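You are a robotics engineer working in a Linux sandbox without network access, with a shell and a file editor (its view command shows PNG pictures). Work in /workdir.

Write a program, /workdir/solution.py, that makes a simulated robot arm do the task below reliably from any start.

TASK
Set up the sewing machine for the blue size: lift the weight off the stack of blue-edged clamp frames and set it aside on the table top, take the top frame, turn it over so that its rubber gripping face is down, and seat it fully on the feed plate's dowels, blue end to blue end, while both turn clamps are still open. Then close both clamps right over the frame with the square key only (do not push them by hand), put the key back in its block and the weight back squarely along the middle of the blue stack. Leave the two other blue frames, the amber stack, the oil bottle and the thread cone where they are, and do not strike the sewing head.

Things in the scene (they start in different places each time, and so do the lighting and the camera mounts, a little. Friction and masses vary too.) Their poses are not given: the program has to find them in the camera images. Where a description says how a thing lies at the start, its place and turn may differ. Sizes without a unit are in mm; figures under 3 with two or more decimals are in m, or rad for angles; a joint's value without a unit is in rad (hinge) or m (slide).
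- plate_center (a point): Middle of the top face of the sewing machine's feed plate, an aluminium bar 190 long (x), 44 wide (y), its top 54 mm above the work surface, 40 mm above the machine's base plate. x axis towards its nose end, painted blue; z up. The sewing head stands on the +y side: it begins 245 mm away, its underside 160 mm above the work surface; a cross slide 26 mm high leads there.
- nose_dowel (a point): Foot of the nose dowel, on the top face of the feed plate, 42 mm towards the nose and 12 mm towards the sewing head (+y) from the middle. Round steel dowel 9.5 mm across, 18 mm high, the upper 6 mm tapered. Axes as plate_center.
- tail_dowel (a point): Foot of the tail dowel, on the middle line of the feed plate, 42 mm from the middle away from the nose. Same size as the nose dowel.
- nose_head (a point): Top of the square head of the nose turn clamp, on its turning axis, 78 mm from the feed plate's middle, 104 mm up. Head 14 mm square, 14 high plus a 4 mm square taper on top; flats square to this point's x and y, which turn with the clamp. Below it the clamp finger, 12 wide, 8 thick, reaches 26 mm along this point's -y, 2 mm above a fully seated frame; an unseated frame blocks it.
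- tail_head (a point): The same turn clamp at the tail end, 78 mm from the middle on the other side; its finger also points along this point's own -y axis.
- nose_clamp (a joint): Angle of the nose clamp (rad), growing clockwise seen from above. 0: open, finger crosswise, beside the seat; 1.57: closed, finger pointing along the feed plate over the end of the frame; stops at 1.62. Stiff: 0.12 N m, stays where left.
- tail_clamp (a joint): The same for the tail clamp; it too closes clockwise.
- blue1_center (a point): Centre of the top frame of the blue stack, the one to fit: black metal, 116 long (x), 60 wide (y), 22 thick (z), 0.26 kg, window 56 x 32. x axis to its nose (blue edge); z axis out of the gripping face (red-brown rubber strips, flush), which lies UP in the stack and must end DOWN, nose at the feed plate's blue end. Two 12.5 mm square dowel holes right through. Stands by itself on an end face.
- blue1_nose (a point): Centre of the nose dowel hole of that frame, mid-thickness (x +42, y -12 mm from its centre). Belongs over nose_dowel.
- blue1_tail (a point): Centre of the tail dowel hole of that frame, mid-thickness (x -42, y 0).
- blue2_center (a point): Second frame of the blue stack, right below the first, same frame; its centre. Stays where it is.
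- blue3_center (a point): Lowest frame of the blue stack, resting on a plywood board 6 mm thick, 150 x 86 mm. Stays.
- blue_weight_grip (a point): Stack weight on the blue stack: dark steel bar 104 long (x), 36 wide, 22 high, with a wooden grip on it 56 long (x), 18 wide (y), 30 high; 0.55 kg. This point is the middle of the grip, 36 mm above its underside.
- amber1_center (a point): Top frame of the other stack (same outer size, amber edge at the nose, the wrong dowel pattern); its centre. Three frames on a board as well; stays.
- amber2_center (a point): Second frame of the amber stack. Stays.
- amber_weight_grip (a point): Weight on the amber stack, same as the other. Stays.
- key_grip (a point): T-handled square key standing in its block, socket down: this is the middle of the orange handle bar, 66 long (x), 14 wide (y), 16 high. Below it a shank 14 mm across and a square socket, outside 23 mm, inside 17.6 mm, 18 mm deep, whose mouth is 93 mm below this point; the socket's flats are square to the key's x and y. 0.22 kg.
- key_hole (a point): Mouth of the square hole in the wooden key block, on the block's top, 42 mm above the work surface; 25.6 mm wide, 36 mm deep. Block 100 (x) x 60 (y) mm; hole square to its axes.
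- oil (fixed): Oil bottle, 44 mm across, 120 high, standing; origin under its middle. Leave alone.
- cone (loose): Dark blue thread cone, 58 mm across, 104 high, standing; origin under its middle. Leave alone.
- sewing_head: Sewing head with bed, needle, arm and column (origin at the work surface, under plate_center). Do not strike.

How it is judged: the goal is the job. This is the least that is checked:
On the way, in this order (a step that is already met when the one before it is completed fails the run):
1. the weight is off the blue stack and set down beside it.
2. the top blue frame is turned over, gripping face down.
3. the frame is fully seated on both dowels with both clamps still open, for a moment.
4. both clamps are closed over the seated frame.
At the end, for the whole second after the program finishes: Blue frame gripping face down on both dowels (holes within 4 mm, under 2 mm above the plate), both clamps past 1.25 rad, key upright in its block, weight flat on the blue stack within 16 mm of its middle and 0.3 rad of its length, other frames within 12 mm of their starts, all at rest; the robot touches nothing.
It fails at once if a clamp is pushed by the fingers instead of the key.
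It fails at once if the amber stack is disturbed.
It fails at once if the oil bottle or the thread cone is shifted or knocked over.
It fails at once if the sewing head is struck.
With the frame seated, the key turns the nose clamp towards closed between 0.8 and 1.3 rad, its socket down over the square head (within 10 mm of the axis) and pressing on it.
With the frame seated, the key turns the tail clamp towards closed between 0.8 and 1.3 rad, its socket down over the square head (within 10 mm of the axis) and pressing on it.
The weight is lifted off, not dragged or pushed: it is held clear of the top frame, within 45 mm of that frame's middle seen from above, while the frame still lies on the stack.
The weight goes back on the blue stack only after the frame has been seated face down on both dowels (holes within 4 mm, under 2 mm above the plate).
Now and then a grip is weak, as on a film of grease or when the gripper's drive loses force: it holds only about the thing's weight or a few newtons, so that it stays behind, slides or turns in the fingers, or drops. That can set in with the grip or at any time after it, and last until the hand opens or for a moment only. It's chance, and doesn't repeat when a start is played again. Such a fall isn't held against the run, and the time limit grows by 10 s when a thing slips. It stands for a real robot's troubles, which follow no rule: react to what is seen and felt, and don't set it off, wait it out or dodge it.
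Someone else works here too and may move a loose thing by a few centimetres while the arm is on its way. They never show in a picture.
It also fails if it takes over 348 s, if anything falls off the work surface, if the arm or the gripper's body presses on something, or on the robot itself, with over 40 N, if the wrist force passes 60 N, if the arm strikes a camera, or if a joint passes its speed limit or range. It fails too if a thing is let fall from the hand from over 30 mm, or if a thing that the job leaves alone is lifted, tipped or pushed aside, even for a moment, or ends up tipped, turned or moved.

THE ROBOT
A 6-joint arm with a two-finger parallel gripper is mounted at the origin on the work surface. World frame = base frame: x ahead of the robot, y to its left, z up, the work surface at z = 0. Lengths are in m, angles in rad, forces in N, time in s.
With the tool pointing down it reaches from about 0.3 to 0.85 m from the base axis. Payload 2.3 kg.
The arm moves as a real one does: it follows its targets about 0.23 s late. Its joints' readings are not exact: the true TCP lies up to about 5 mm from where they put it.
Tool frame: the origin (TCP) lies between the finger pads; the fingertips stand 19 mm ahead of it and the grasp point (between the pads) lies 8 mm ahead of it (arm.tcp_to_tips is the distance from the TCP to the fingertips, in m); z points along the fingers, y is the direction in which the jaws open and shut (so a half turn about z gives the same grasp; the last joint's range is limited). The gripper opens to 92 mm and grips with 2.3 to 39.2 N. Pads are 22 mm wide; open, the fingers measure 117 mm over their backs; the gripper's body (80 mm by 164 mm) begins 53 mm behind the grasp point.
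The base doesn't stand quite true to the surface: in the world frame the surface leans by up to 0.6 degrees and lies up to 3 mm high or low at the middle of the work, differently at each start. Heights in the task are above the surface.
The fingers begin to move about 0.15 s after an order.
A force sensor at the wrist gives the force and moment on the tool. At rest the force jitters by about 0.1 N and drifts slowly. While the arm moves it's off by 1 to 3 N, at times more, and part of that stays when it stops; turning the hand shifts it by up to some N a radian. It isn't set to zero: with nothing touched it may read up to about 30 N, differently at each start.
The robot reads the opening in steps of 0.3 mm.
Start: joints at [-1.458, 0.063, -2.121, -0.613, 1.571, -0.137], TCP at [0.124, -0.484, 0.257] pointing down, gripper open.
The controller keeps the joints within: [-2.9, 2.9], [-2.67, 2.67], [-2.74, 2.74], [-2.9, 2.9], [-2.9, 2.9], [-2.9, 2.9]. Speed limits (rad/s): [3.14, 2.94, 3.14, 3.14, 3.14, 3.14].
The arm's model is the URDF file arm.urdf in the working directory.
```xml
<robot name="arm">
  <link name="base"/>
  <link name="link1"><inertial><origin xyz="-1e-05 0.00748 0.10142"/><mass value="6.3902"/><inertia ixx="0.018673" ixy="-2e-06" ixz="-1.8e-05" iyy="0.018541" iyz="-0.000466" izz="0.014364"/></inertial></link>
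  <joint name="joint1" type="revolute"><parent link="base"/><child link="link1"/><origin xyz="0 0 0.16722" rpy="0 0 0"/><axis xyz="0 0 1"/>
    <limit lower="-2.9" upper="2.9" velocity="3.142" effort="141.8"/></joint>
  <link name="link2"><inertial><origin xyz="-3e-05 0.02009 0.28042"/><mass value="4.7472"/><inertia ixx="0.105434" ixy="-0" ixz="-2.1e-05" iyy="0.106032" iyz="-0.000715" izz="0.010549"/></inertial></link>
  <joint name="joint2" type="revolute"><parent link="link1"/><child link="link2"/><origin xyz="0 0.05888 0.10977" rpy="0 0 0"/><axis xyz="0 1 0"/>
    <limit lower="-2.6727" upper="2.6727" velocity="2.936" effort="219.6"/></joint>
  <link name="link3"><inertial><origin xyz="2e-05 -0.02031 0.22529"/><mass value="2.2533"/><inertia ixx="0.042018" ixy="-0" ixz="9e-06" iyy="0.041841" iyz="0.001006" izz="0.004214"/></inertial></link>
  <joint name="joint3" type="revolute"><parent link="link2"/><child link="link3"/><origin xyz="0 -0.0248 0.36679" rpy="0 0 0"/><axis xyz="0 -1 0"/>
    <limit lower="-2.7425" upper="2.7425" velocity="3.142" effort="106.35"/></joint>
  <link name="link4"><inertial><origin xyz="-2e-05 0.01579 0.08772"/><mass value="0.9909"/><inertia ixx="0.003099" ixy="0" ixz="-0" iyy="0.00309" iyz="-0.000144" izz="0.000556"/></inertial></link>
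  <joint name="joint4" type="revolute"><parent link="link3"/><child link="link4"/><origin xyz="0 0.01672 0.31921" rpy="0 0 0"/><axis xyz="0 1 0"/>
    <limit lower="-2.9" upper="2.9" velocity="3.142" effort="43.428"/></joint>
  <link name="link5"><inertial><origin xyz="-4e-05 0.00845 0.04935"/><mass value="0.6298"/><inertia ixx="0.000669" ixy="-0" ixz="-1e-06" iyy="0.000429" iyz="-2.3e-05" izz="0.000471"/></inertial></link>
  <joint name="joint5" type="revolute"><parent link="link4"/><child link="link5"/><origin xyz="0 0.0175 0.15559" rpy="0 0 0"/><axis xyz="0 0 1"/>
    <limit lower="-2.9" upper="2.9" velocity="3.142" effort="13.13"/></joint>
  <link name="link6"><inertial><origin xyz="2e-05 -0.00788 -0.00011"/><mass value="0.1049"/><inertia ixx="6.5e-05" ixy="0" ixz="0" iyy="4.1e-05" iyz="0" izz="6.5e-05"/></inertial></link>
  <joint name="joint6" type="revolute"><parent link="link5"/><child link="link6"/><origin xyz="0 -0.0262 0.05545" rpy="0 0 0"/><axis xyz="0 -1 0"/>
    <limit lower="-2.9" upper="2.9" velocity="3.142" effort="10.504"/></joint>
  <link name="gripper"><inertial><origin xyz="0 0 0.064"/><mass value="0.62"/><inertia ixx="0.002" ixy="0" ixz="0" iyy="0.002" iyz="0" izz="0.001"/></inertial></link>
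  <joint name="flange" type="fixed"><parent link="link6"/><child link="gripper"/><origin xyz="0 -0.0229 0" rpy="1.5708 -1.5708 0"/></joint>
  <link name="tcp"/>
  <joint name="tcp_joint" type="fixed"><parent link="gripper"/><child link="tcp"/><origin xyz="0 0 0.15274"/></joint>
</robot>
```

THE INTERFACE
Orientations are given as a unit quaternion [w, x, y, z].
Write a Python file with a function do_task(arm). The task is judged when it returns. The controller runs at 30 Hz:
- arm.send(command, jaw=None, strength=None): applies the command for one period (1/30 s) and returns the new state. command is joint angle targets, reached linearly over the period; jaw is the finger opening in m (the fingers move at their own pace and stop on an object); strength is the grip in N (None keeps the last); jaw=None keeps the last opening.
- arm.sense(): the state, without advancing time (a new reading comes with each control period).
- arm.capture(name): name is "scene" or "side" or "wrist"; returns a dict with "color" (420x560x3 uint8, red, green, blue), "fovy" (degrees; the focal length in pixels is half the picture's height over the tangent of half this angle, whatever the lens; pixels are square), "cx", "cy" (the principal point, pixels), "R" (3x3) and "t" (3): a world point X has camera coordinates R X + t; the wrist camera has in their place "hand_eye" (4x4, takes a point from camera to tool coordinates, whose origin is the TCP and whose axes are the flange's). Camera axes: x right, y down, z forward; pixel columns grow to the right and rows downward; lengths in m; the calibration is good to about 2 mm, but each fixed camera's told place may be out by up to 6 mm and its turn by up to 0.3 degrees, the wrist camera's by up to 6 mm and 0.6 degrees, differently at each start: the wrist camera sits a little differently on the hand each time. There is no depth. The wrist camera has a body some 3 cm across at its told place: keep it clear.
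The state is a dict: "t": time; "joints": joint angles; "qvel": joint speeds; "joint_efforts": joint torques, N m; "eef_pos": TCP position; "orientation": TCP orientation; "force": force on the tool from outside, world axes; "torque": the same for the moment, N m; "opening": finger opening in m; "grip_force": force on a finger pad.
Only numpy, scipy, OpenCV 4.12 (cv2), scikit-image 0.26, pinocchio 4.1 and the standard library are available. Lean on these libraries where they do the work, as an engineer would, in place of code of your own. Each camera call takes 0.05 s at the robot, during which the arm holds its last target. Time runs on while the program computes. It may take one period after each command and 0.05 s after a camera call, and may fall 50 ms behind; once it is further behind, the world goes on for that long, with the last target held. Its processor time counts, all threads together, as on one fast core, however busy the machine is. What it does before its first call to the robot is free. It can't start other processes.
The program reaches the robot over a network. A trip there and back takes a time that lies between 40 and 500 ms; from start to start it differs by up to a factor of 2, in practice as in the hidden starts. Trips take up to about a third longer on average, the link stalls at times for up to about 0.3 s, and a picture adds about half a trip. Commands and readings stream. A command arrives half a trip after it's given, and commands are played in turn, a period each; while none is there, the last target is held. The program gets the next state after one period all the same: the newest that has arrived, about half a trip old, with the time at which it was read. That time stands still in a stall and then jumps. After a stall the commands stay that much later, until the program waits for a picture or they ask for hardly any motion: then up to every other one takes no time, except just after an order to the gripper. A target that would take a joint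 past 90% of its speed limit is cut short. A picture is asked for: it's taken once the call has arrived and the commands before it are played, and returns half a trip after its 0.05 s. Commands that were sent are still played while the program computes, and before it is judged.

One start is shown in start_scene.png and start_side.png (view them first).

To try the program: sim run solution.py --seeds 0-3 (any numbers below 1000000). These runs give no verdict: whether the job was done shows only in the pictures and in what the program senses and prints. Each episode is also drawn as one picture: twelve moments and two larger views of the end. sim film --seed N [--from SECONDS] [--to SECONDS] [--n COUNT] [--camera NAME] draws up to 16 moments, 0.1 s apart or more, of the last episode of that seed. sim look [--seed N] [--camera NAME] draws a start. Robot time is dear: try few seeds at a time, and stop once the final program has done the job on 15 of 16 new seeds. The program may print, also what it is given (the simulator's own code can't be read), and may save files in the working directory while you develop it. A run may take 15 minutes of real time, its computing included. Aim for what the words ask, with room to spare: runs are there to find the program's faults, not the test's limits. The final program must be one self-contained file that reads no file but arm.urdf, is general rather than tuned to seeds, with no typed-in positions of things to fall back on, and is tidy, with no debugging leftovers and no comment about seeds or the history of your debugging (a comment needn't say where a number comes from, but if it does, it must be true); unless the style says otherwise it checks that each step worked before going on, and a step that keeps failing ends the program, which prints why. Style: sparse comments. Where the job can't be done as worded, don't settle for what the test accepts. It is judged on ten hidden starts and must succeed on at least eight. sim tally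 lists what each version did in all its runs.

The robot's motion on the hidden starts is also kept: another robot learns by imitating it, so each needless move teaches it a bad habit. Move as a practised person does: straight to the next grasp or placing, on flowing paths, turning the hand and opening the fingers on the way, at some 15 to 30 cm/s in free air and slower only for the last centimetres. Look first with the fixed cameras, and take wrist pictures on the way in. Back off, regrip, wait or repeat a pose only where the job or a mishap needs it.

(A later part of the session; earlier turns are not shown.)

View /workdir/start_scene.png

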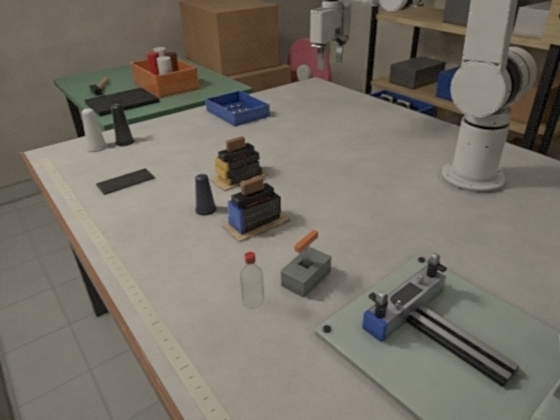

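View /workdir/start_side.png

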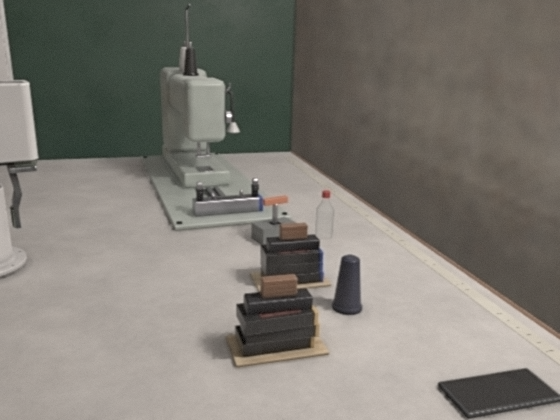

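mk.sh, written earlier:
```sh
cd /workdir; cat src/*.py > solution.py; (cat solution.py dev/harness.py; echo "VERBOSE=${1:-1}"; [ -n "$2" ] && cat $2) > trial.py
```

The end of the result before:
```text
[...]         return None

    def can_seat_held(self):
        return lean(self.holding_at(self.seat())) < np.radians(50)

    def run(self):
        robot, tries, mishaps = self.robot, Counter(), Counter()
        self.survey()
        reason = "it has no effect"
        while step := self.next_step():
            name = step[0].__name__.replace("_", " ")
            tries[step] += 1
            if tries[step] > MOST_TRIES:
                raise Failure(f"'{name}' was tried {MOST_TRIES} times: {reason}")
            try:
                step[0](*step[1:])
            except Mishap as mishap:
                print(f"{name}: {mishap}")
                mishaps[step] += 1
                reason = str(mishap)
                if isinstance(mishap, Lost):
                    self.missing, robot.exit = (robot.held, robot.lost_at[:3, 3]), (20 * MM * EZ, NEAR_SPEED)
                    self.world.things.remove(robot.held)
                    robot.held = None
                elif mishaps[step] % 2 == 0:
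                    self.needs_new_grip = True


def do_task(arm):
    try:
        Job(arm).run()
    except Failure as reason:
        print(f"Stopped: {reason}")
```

```bash
cd /workdir && PYTHONPATH=dev python - <<'E'
from ed import *
edit('src/f_job.py',("""        ends = [(norm((q - robot.q) / JOINT_SPEED) + 0.3 * abs(q[5]), goal) for goal, q in ends if q is not None]
""","""        ends = [(norm((q - robot.q) / JOINT_SPEED) + 0.3 * abs(q[5]) + (abs(q[5]) > MOST_ROLL), goal)
                for goal, q in ends if q is not None]
"""))
E
sh dev/mk.sh 0; python dev/t21.py k56036 k56849 k56443 2>&1 | tail -30
```

```bash
cd /workdir && sleep 5; sim run trial.py --seeds 11,13,15,16 2>&1 | tail -60
```

```text
k56036 7 frame [423.9 -79.2  10.9  -0.   -0.  -34.2] [423.6 -78.3  11.   -0.1  -0.1 -34.1] [np.float64(0.97), np.float64(0.66), np.float64(0.56)] 4.9
k56036 15 key [ 500.   183.4   21.4   82.6    0.6 -167.4] [ 499.5  185.    23.3   81.8    1.3 -167.4] [np.float64(0.83), np.float64(0.61), np.float64(0.61)] 5.5
k56036 26 key [630.3 223.3  92.7   5.5  31.2  66.9] [ 632.6  223.7   95.2  -75.9  -32.7 -113.7] [np.float64(0.8), np.float64(0.84), np.float64(0.29)] 5.9
k56849 8 frame [432.6  77.   30.  -90.1  -0.  -97. ] [432.5  78.1  30.  -90.1  -0.  -96.8] [np.float64(0.84), np.float64(0.64), np.float64(0.74)] 5.4
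k56849 20 key [616.8  32.3  34.8   0.  -75.   96.4] [616.7  32.8  34.9   0.1 -75.   96.4] [np.float64(0.79), np.float64(0.58), np.float64(0.38)] 4.9
k56849 28 weight [ 377.  -238.2   12.8  107.     0.1  144.7] [ 378.  -237.6   13.  -107.    -0.1  -35.3] [np.float64(0.77), np.float64(0.84), np.float64(0.82)] 6.0
k56443 16 key [597.2  24.3  93.8  -0.   -0.  -20.3] [599.2  23.5  97.4  -7.4   7.3 -20.1] [np.float64(0.93), np.float64(0.66), np.float64(0.51)] 4.5
```

```text
seed 11: ran (77.17 s, 0.79 s of it while the program computed)
  peaks (forces smoothed over 0.04 s; joint_speed as a share of its limit): {'wrist_N': 13.21, 'joint_speed': 0.53}
  printed:
    run 53972 survey cpu 2.15
          v14 wrist nose clamp 0.46 inn [ 0.  -0.1  0.   0.  -0.  -3.4]
    park_weight@1.1 stand_frame@11.8 seat_frame@21.7 take_key@33.2 close_clamp@37.8 close_clamp@46.8 return_key@55.4 return_weight@62.0
    gaps [1.1, -0.6, -0.3, -0.5, -2.5, -6.5, -1.9] angles [1.63, 1.61]
seed 13: ran (80.34 s, 0.85 s of it while the program computed)
  peaks (forces smoothed over 0.04 s; joint_speed as a share of its limit): {'wrist_N': 27.77, 'joint_speed': 0.53}
  printed:
    run 52490 survey cpu 2.2
    park_weight@1.7 stand_frame@11.7 seat_frame@22.1 take_key@34.5 close_clamp@39.9 close_clamp@49.2 return_key@58.3 return_weight@65.3
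    gaps [3.1, 1.0, 0.2, 1.1, -1.8, -6.5, 2.2] angles [1.59, 1.57]
seed 15: ran (77.89 s, 0.98 s of it while the program computed)
  peaks (forces smoothed over 0.04 s; joint_speed as a share of its limit): {'wrist_N': 24.61, 'joint_speed': 0.54}
  printed:
    run 54813 survey cpu 2.1
          v14 wrist nose clamp 0.53 inn [ 0.1  0.  -0.1 -0.   0.  -8.2]
    park_weight@1.3 stand_frame@12.0 seat_frame@22.3 take_key@34.4 close_clamp@39.1 close_clamp@48.2 return_key@56.9 return_weight@63.6
    gaps [1.2, 0.1, -1.1, -0.5, -2.1, -6.5, 1.1] angles [1.58, 1.69]
seed 16: ran (80.63 s, 0.69 s of it while the program computed)
  peaks (forces smoothed over 0.04 s; joint_speed as a share of its limit): {'wrist_N': 26.46, 'joint_speed': 0.53}
  printed:
    run 56341 survey cpu 1.9
    park_weight@1.8 stand_frame@11.8 seat_frame@22.9 take_key@35.9 close_clamp@40.9 close_clamp@49.9 return_key@58.6 return_weight@65.3
    gaps [3.9, 0.5, -1.6, 2.0, 0.3, -6.5, 0.2] angles [1.6, 1.62]
seed 11 drawn, picture: /workdir/pics/film_73_11.png
seed 13 drawn, picture: /workdir/pics/film_73_13.png
seed 15 drawn, picture: /workdir/pics/film_73_15.png
seed 16 drawn, picture: /workdir/pics/film_73_16.png
4 run
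```

View /workdir/pics/film_73_15.png

```bash
cd /workdir && cat dev/fits.py dev/two.py dev/plot.py; sim --help 2>&1 | head -30
```

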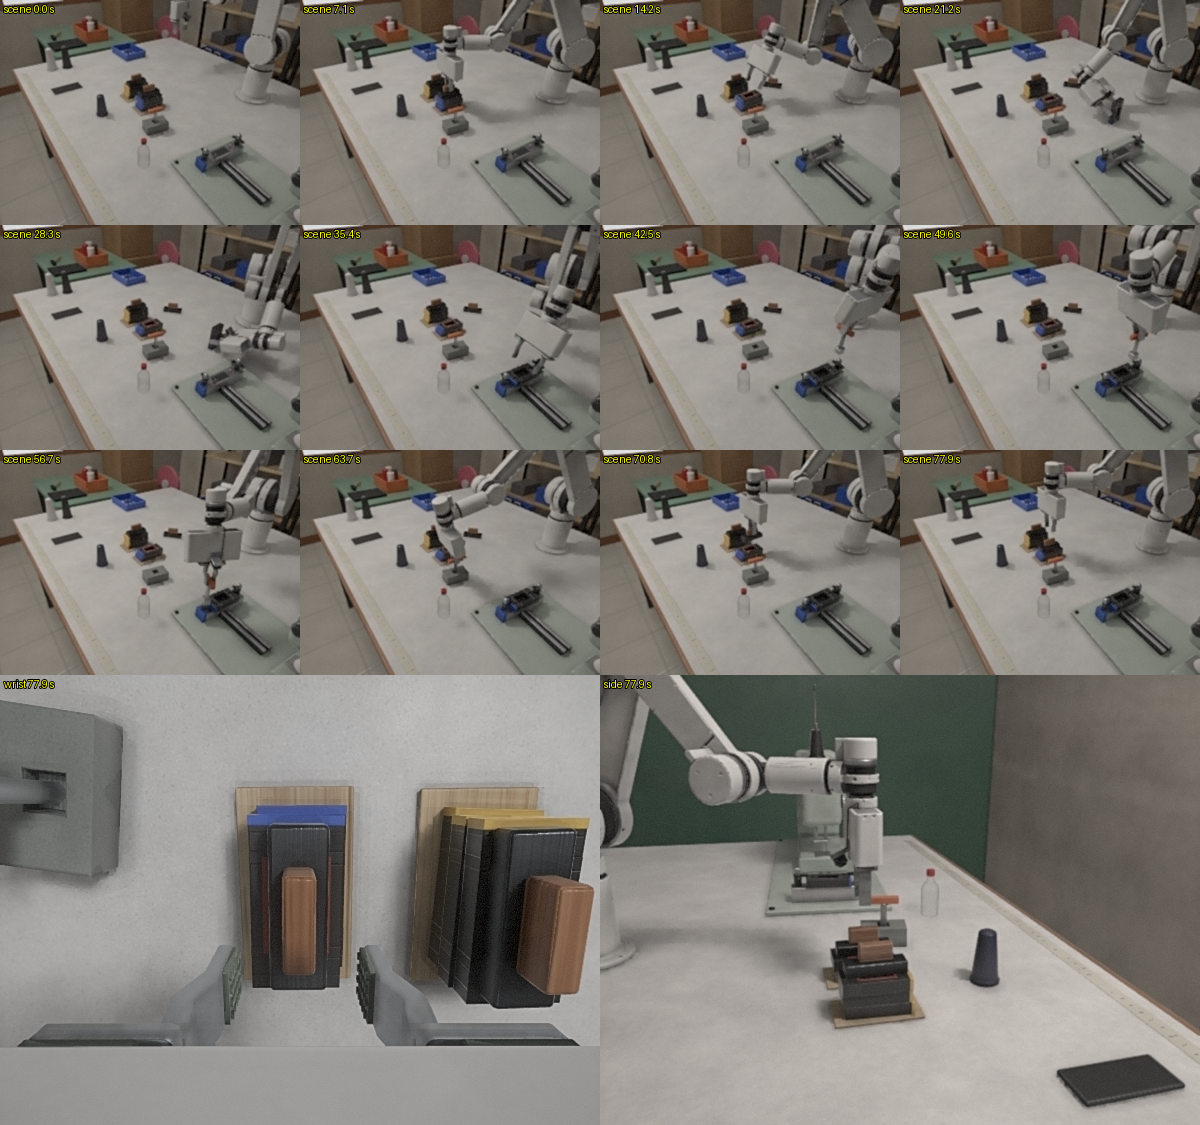

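```text
from rd import *
for tag in sys.argv[1:]:
    R=load(tag);V=views(R);print(tag,'told',(V[3]['v'].mount[:3,3]*1000).round(1),'fovy',V[3]['shot']['fovy'])
    for r in R:
        if r[0]=='step':print(r[1],round(r[2],1))
        if r[0]=='fit':
            w=world(r[4]);v=V[r[1]]['v'];t=w.D.get(r[2])
            print('  ',r[1],round(V[r[1]]['t'],1),r[2],round(r[3],2),show(w.local(t)) if t else '','cam',(w.x[18:24]*1000).round(1),'q6',v.q[5].round(2))
from rd import *
ims=[]
for a in sys.argv[1:]:
    tag,ks=a.split(':');V=views(load(tag))
    for k in map(int,ks.split(',')):
        im=draw(world(V[k]['post']),V[k]['v'],zoom=2);im=cv2.resize(im,(840,630),interpolation=cv2.INTER_AREA);cv2.putText(im,f"{tag} {k} t={V[k]['t']:.1f}",(5,20),0,.6,(255,255,255),2);ims.append(im)
sheet(ims,2)
from rd import *
ims=[]
for tag in sys.argv[1:]:
    R=load(tag);L=log(R);t=np.array([s['t'] for c,j,s in L]);P=np.array([s['eef_pos'] for c,j,s in L]);F=np.array([s['force'] for c,j,s in L]);F-=F[0]
    W=1900;im=np.full((520,W,3),255,'u1');X=t/t[-1]*(W-10)
    tu,i=np.unique(t,return_index=True);v=np.interp(t,tu,np.convolve(norm(np.gradient(P[i],tu,axis=0),axis=1),np.ones(3)/3,'same'))
    def pl(y,y0,k,c):cv2.polylines(im,[np.c_[X,y0-y*k].astype('i4')],False,c,1,cv2.LINE_AA)
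    pl(P[:,2],170,550,(0,0,200));pl(v,340,450,(0,120,0));pl(F[:,2],470,3.5,(200,0,0));pl(norm(F[:,:2],axis=1),470,3.5,(200,0,200));pl(np.array([s['opening'] for c,j,s in L]),170,550,(150,150,150))
    for y in (.1,.2,.3):cv2.line(im,(0,int(340-y*450)),(W,int(340-y*450)),(220,220,220))
    for r in R:
        if r[0]=='step':x=int(r[2]/t[-1]*(W-10));cv2.line(im,(x,0),(x,520),(180,180,180));cv2.putText(im,f'{r[1]} {r[2]:.0f}',(x+2,14),0,.45,(0,0,0))
    ims.append(im)
sheet(ims,1)
usage: sim [-h] {run,look,film,tally} ...

positional arguments:
  {run,look,film,tally}

options:
  -h, --help            show this help message and exit
```

```bash
cd /workdir && python dev/fits.py 54813 | grep -v plate | tail -32; python dev/two.py 54813:13,14 53972:13,14; cp pics/z.png pics/z1.png; python dev/plot.py 54813 56341
```

View /workdir/pics/z1.png

View /workdir/pics/z.png

```text
   1 0.3 key block 0.82 [601.1 -62.4  42.   -0.    0.  168.5] cam [ 4.4  0.9  3.5  8.   3.4 -0.8] q6 -0.14
park_weight 1.3
   4 4.6 frame 0.84 [ 528.3 -222.3   61.    -0.     0.    -0.4] cam [ 4.4  0.9  3.5  8.   3.3 -0.7] q6 -0.43
   4 4.6 weight 0.83 [ 525.7 -222.9  108.     0.    -0.    -3.5] cam [ 4.3  0.9  3.5  7.5  3.7 -0.8] q6 -0.43
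   5 9.4 weight 0.95 [  -0.7    0.     9.5 -179.8    0.3   -0.1] cam [ 4.3  0.8  3.6  7.7  3.8 -0.8] q6 -0.16
stand_frame 12.0
   6 14.3 frame 0.96 [ 526.5 -221.5   61.    -0.     0.    -0.5] cam [ 4.3  0.8  3.6  7.6  3.7 -0.8] q6 -0.59
   7 19.6 frame 0.99 [  -4.7   -0.    15.7 -180.   -25.2    0. ] cam [ 4.3  0.8  3.5  7.6  3.7 -0.7] q6 0.47
seat_frame 22.3
   8 25.9 frame 0.88 [ 350.    39.9   58.   -41.4   90.  -124.2] cam [ 4.4  0.8  3.4  7.6  3.7 -0.6] q6 -0.67
   9 31.1 frame 0.85 [ -9.3  -0.   11.7  -0.1 -24.    0. ] cam [ 4.4  0.8  3.5  7.7  3.6 -0.6] q6 0.28
take_key 34.4
   10 37.2 key block 0.79 [601.2 -67.3  42.   -0.   -0.  169.3] cam [ 4.3  0.8  3.5  7.8  4.  -0.6] q6 -0.03
   10 37.2 key 0.95 [601.2 -66.4  99.    0.    0.  169.6] cam [ 4.4  0.8  3.5  7.6  3.6 -0.6] q6 -0.03
close_clamp 39.1
   11 42.1 key 0.84 [  -0.4   -0.     7.9  179.9  -15.3 -180. ] cam [ 4.4  0.8  3.5  7.6  3.7 -0.6] q6 -1.05
   11 42.1 tail clamp 0.7 [-78.   -0.    0.   -0.   -0.  176.7] cam [ 4.4  0.7  3.5  7.6  3.3 -0.5] q6 -1.05
   11 42.1 frame 0.88 [ 523.8  221.3   63.9 -178.5   -1.2   -4.6] cam [ 4.4  0.7  3.5  7.6  3.2 -0.5] q6 -1.05
   12 47.7 tail clamp 0.75 [-78.   -0.    0.    0.   -0.   89.2] cam [ 4.4  0.7  3.5  7.5  3.8 -0.5] q6 0.73
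close_clamp 48.2
   13 50.5 key 0.91 [  -0.5    0.     7.7  179.5  -15.  -179.6] cam [ 4.3  0.7  3.5  7.6  3.8 -0.6] q6 0.29
   13 50.5 nose clamp 0.75 [ 78.   -0.   -0.    0.    0.  -17.3] cam [ 4.5  0.8  3.5  8.1  3.1 -0.3] q6 0.29
   13 50.5 frame 0.85 [ 523.4  222.4   62.9 -179.5   -0.    -5.6] cam [ 4.5  0.8  3.5  8.1  3.1 -0.3] q6 0.29
   14 56.4 nose clamp 0.53 [ 78.  -0.  -0.  -0.   0. -97.] cam [ 4.3  0.8  3.5  8.3  4.  -0.4] q6 2.23
return_key 56.9
   15 59.8 key 0.86 [  -0.4   -0.     7.5  180.   -14.9 -179.9] cam [ 4.3  0.8  3.5  8.3  4.  -0.4] q6 0.04
   15 59.8 key block 0.91 [601.3 -66.2  42.   -0.   -0.  169.4] cam [ 4.3  0.8  3.5  8.4  4.1 -0.4] q6 0.04
return_weight 63.6
   16 66.6 weight 0.9 [ 288.3 -320.8   36.    -0.    -0.   -48.3] cam [ 4.3  0.8  3.5  8.4  4.1 -0.4] q6 -0.16
   17 71.0 weight 0.89 [   0.1   -0.     8.9 -179.6   -0.    -0. ] cam [ 4.3  0.8  3.6  8.5  4.2 -0.4] q6 -0.56
   17 71.0 blue stack 0.95 [ 521.7 -219.3   39.    -0.     0.    -2.8] cam [ 4.3  0.8  3.6  8.5  4.2 -0.4] q6 -0.56
   18 75.5 weight 0.87 [ 523.1 -220.5   86.     0.    -0.    -2.7] cam [ 4.3  0.8  3.6  8.4  4.4 -0.4] q6 -0.47
```

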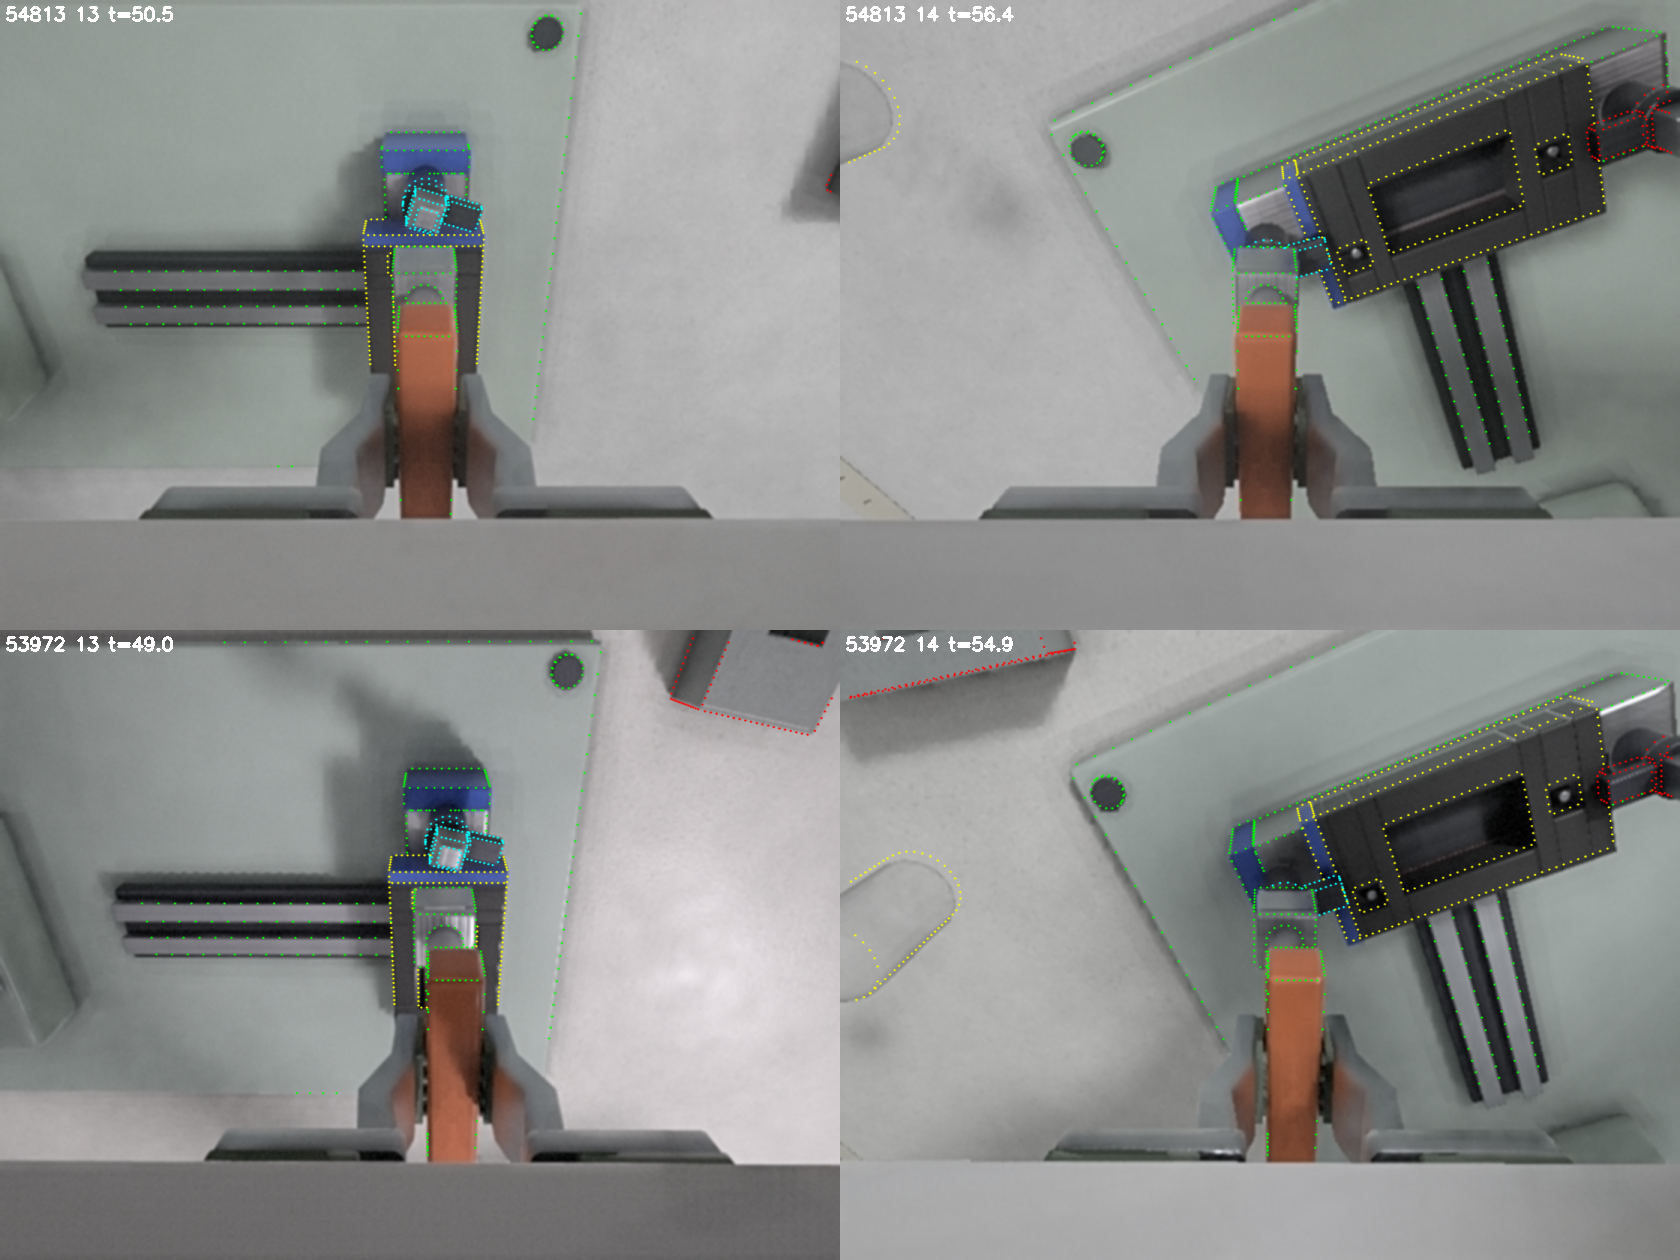

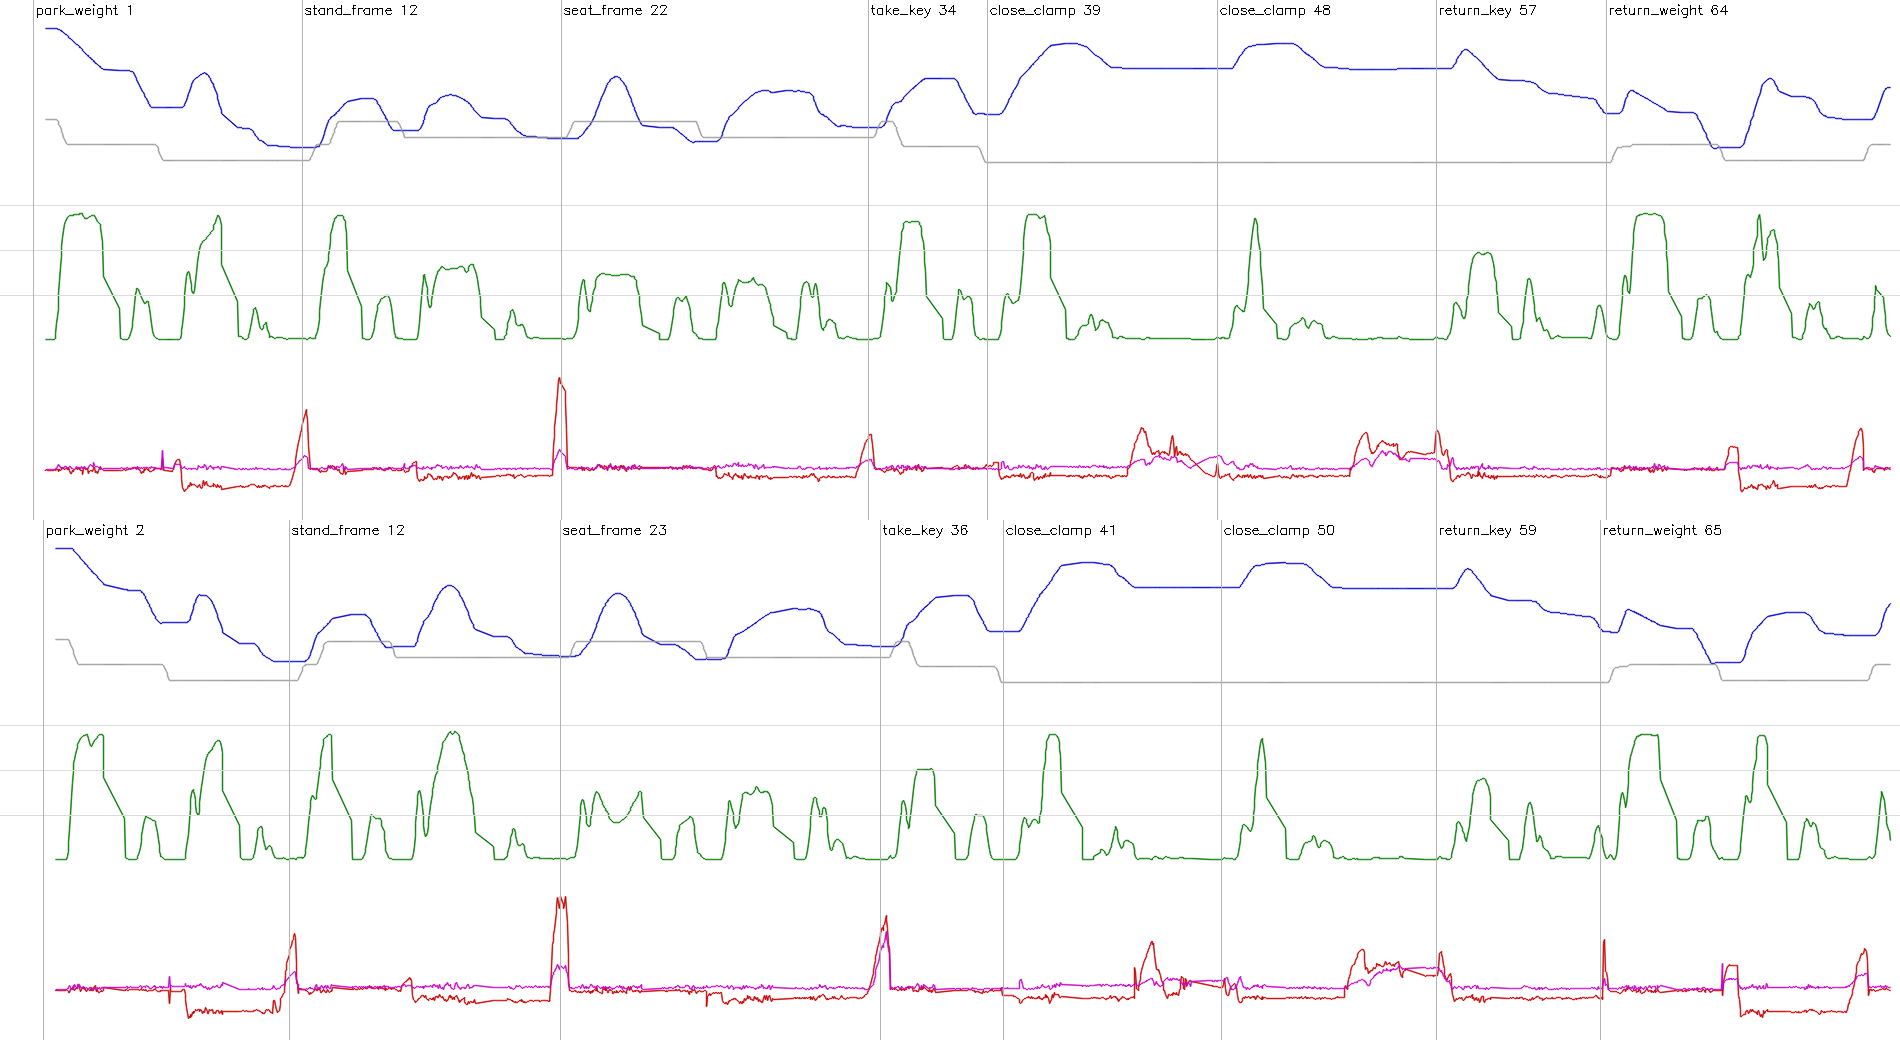

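```bash
cd /workdir && python dev/two.py 54813:9,11 53972:9,11; for t in 54813 53972 52490 56341 57212 56647 56120 54293; do python dev/fits.py $t | grep clamp | grep -v close_ | awk -v t=$t '{printf "%s ", $0; print ""}' | cut -c1-75 | sed -n '1p;3p' | tr '\n' '|'; echo; done
```

View /workdir/pics/z.png

```text
   11 42.1 tail clamp 0.7 [-78.   -0.    0.   -0.   -0.  176.7] cam [ 4.4  |   13 50.5 nose clamp 0.75 [ 78.   -0.   -0.    0.    0.  -17.3] cam [ 4.5 |
   11 40.7 tail clamp 0.77 [-78.   -0.    0.   -0.    0.  177.2] cam [-1.4 |   13 49.0 nose clamp 0.81 [ 78.   -0.   -0.    0.    0.  -13.5] cam [-1.2 |
   11 43.4 tail clamp 0.7 [-78.   -0.    0.   -0.    0.  164.5] cam [-2.2 -|   13 51.6 nose clamp 0.8 [78.  -0.  -0.   0.   0.  -0.7] cam [-2.2 -2.   2|
   11 44.0 tail clamp 0.76 [-78.   0.  -0.   0.   0. 173.] cam [ 1.  -3.7  |   13 52.3 nose clamp 0.84 [78.   0.  -0.  -0.   0.  -3.7] cam [ 1.1 -3.6  |
   11 41.8 tail clamp 0.79 [-78.    0.   -0.    0.    0.  177.4] cam [-0.3 |   13 49.9 nose clamp 0.77 [78.   0.  -0.   0.   0.  -4.3] cam [-0.4  0.8  |
   15 50.5 tail clamp 0.57 [-78.  -0.   0.  -0.  -0. 163.] cam [-2.3 -3.3  |   17 58.6 nose clamp 0.79 [78.   0.  -0.  -0.   0.  -5.8] cam [-2.3 -3.3  |
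   11 44.1 tail clamp 0.76 [-78.    0.   -0.    0.    0.  172.2] cam [ 1.6 |   13 52.8 nose clamp 0.84 [78.  -0.  -0.   0.   0.  -7.9] cam [ 1.6 -0.   |
   14 52.9 tail clamp 0.82 [-78.   -0.    0.    0.    0.  178.8] cam [ 1.5 |   16 61.2 nose clamp 0.77 [78.   0.  -0.  -0.   0.   6.3] cam [ 1.6 -1.8  |
```

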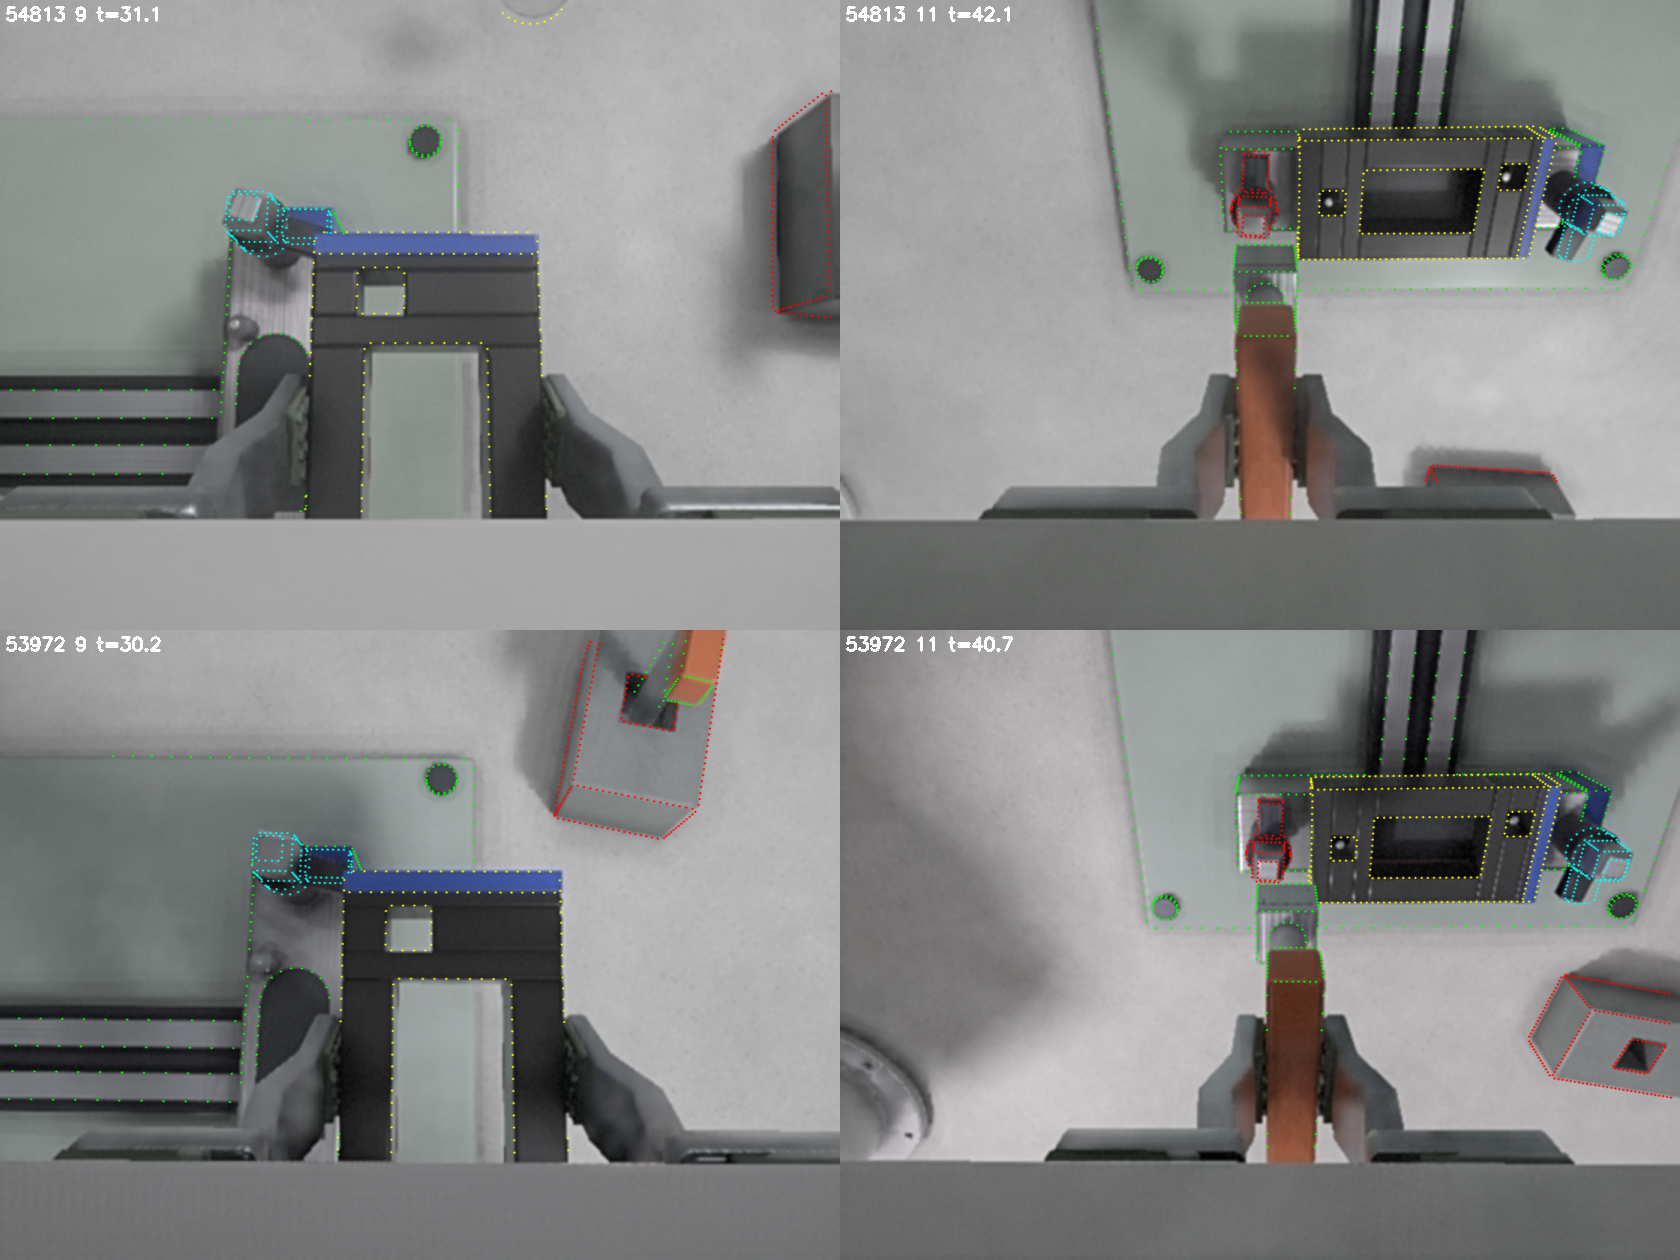

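```bash
cd /workdir && awk 'length>120{print FILENAME":"FNR": "$0}' src/*.py; python - <<'E'
import ast,re,collections
s=open('solution.py').read();t=ast.parse(s)
loads=collections.Counter()
for n in ast.walk(t):
    if isinstance(n,ast.Name) and isinstance(n.ctx,ast.Load):loads[n.id]+=1
    if isinstance(n,ast.Attribute) and isinstance(n.ctx,ast.Load):loads[n.attr]+=1
for n in ast.walk(t):
    if isinstance(n,(ast.FunctionDef,ast.ClassDef)) and not loads[n.name]:print('def',n.name)
    if isinstance(n,ast.Name) and isinstance(n.ctx,ast.Store) and not loads[n.id] and n.id!='_':print('name',n.id,n.lineno)
    if isinstance(n,ast.Attribute) and isinstance(n.ctx,ast.Store) and not loads[n.attr]:print('attr',n.attr,n.lineno)
    if isinstance(n,ast.alias) and not loads[n.asname or n.name]:print('import',n.name)
    if isinstance(n,ast.FunctionDef):
        L={m.id for m in ast.walk(n) if isinstance(m,ast.Name) and isinstance(m.ctx,ast.Load)}
        for a in n.args.args:
            if a.arg not in L:print('arg',n.name,a.arg)
        for m in ast.walk(n):
            if isinstance(m,ast.Name) and isinstance(m.ctx,ast.Store) and m.id not in L and m.id!='_':print('local',n.name,m.id)
E
grep -n '#' solution.py
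```

```text
src/d_world.py:176:             about_mark = ((jitter[:, None] if around is None else np.eye(4)) @ turns @ rigid(-at) @ rest).reshape(-1, 4, 4)
src/f_job.py:151:         stacks = [world.search([scene, side], STACK, self.pose(pile), planar(12 * MM, 0.2), [pile], rounds=4, count=80)[0]
src/f_job.py:555:             self.world.put(self.frame, self.world.local(self.frame) @ rigid(turn=np.pi * EX), planar(MM, 0.01, MM), HAND)
src/f_job.py:605:             world.put(self.key, inv(robot.tool) @ raised(self.pose(self.key), -gap), planar(1 * MM, 0.01, 1 * MM, 0.02), HAND)
def do_task
def __init__
def __init__
def __init__
arg across self
def __init__
def __init__
arg base self
def __init__
def __init__
def __init__
arg nearest_rest self
28:# ---------------------------------------------------------------- geometry
116:# ---------------------------------------------------------------- models of the things, in mm
357:# ---------------------------------------------------------------- pictures
563:# ---------------------------------------------------------------- what is known of the world
752:# ---------------------------------------------------------------- motion
807:        self.exit = None  # shift and speed with which the next journey must begin
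845:    # -- where the hand can go
893:    # -- paths
1005:    # -- fingers
1024:# ---------------------------------------------------------------- grasps
1027:GRIP_FORCE = {"frame": 12.0, "weight": 14.0, "key": 16.0}  # light, so that the pads give before the wrist is overloaded
1053:# Off centre, which keeps the leaning hand clear of the clamp behind it.
1060:# The hand leans towards its camera, which then sees the socket past the handle.
1085:# ---------------------------------------------------------------- the job
1095:# For each loose thing: a coloured mark, the share of its edges that a good fit finds, the ways it can rest
1096:# (the handiest first) and the blocks by which it can be pinched.
1116:KEY_PLAY = 0.42  # the socket's play on the head plus the give of the pads
1138:    # -- seeing
1332:        if thing is self.key:  # the bright handle is found even where the shank is not
1349:    # -- what has been done
1382:    # -- choosing grasps and places
1460:    # -- handling
1557:    # -- the steps
1625:        if gap > 2 * MM:  # the key hangs lower in the fingers than it looked
```

```bash
cd /workdir && PYTHONPATH=dev python - <<'E'
from ed import *
edit('src/d_world.py',("""            about_mark = ((jitter[:, None] if around is None else np.eye(4)) @ turns @ rigid(-at) @ rest).reshape(-1, 4, 4)
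""","""            about_mark = (jitter[:, None] @ turns @ rigid(-at) @ rest).reshape(-1, 4, 4)
"""),("""        jitter = np.array([rigid(12 * MM * way) for way in (0 * EX, EX, -EX, EY, -EY)])
""","""        ways = (0 * EX, EX, -EX, EY, -EY) if around is None else (0 * EX,)
        jitter = np.array([rigid(12 * MM * way) for way in ways])
"""))
edit('src/f_job.py',("""        stacks = [world.search([scene, side], STACK, self.pose(pile), planar(12 * MM, 0.2), [pile], rounds=4, count=80)[0]
                  for pile in piles]
""","""        stacks = [world.search([scene, side], STACK, self.pose(pile), planar(12 * MM, 0.2), [pile],
                               rounds=4, count=80)[0] for pile in piles]
"""),("""            self.world.put(self.frame, self.world.local(self.frame) @ rigid(turn=np.pi * EX), planar(MM, 0.01, MM), HAND)
""","""            other_way_up = self.world.local(self.frame) @ rigid(turn=np.pi * EX)
            self.world.put(self.frame, other_way_up, planar(1 * MM, 0.01, 1 * MM), HAND)
"""),("""            world.put(self.key, inv(robot.tool) @ raised(self.pose(self.key), -gap), planar(1 * MM, 0.01, 1 * MM, 0.02), HAND)
""","""            in_hand = inv(robot.tool) @ raised(self.pose(self.key), -gap)
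            world.put(self.key, in_hand, planar(1 * MM, 0.01, 1 * MM, 0.02), HAND)
"""),("world.measure(view, clamp, guess, 0.45, (3, 2, 2)) >= 0.45","world.measure(view, clamp, guess, 0.38, (3, 2, 2)) >= 0.38"),
("""        print(f"Stopped: {reason}")""","""        print(f"Stopped: {reason}")
    else:
        print("The machine is set up.")"""))
E
sh dev/mk.sh 0; cat dev/dry.py
```

```text
from sv import *
import multiprocessing as mp,io,contextlib
def one(a):
    n,d=a;j=surveyed(d);r=j.robot;L=[];out=[]
    class A:
        def send(s,c,jaw,st):
            L.append(r.q.copy());return dict(joints=r.q,force=np.array(d['state']['force']),opening=jaw or j.w,grip_force=1,t=0)
    r.arm=A();j.survey=lambda:None;r.look=lambda:r.wait(.9);j.track=j.track_held=j.track_machine=j.track_clamp=lambda *a:True;j.blueness=j.rubber_shows=lambda *a:1
    ch=j.choose;cpu=[]
    def c(*a,**k):
        t=time.process_time();x=ch(*a,**k);cpu.append(time.process_time()-t)
        if x:j.w=x[0].width;out.append(f"{a[0].name[0]}{[i for i,p in enumerate(a[1]) if any(g is x[0] for g in p)][0]}")
        return x
    j.choose=c;ar=r.arch;tr=r.travel;H=[];last=[0];mins=[]
    def arch(s,e,h,st=False):last[0]=(h,st);return ar(s,e,h,st)
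    def travel(*a,**k):
        i=len(L);jaw=r.jaw;tr(*a,**k);H.append(f'{last[0][0]*100:.0f}'+'s'*last[0][1])
        load=(r.held.shape,j.world.local(r.held)) if r.held else None
        mins.append(r.clearances(L[i+18::3] or L[-1:],r.grasp.width if r.held else r.jaw,load).min())
    r.arch=arch;r.travel=travel;f=io.StringIO()
    with contextlib.redirect_stdout(f):
        try:j.run()
        except Failure as e:print(e)
    Q=np.array(L);P=np.array([CHAIN.forward(q)[:3,3] for q in Q]);v=norm(np.diff(P,axis=0),axis=1)*30
    return f"{n} {len(L)/30:.0f}s len {v.sum()/30:.2f} vmax {v.max():.2f} qd {np.abs(np.diff(Q,axis=0)).max()*30:.1f} q6 {np.abs(np.diff(Q[:,5])).sum():.1f} [{Q[:,5].min():.1f},{Q[:,5].max():.1f}] cpu {max(cpu):.1f} clr {min(mins)*1000:.0f}@{np.argmin(mins)} {' '.join(out)} | {' '.join(H)} {f.getvalue()[:300]!r}"
if __name__=='__main__':
    with mp.Pool(4) as p:
        for s in p.map(one,list(starts())):print(s)
```

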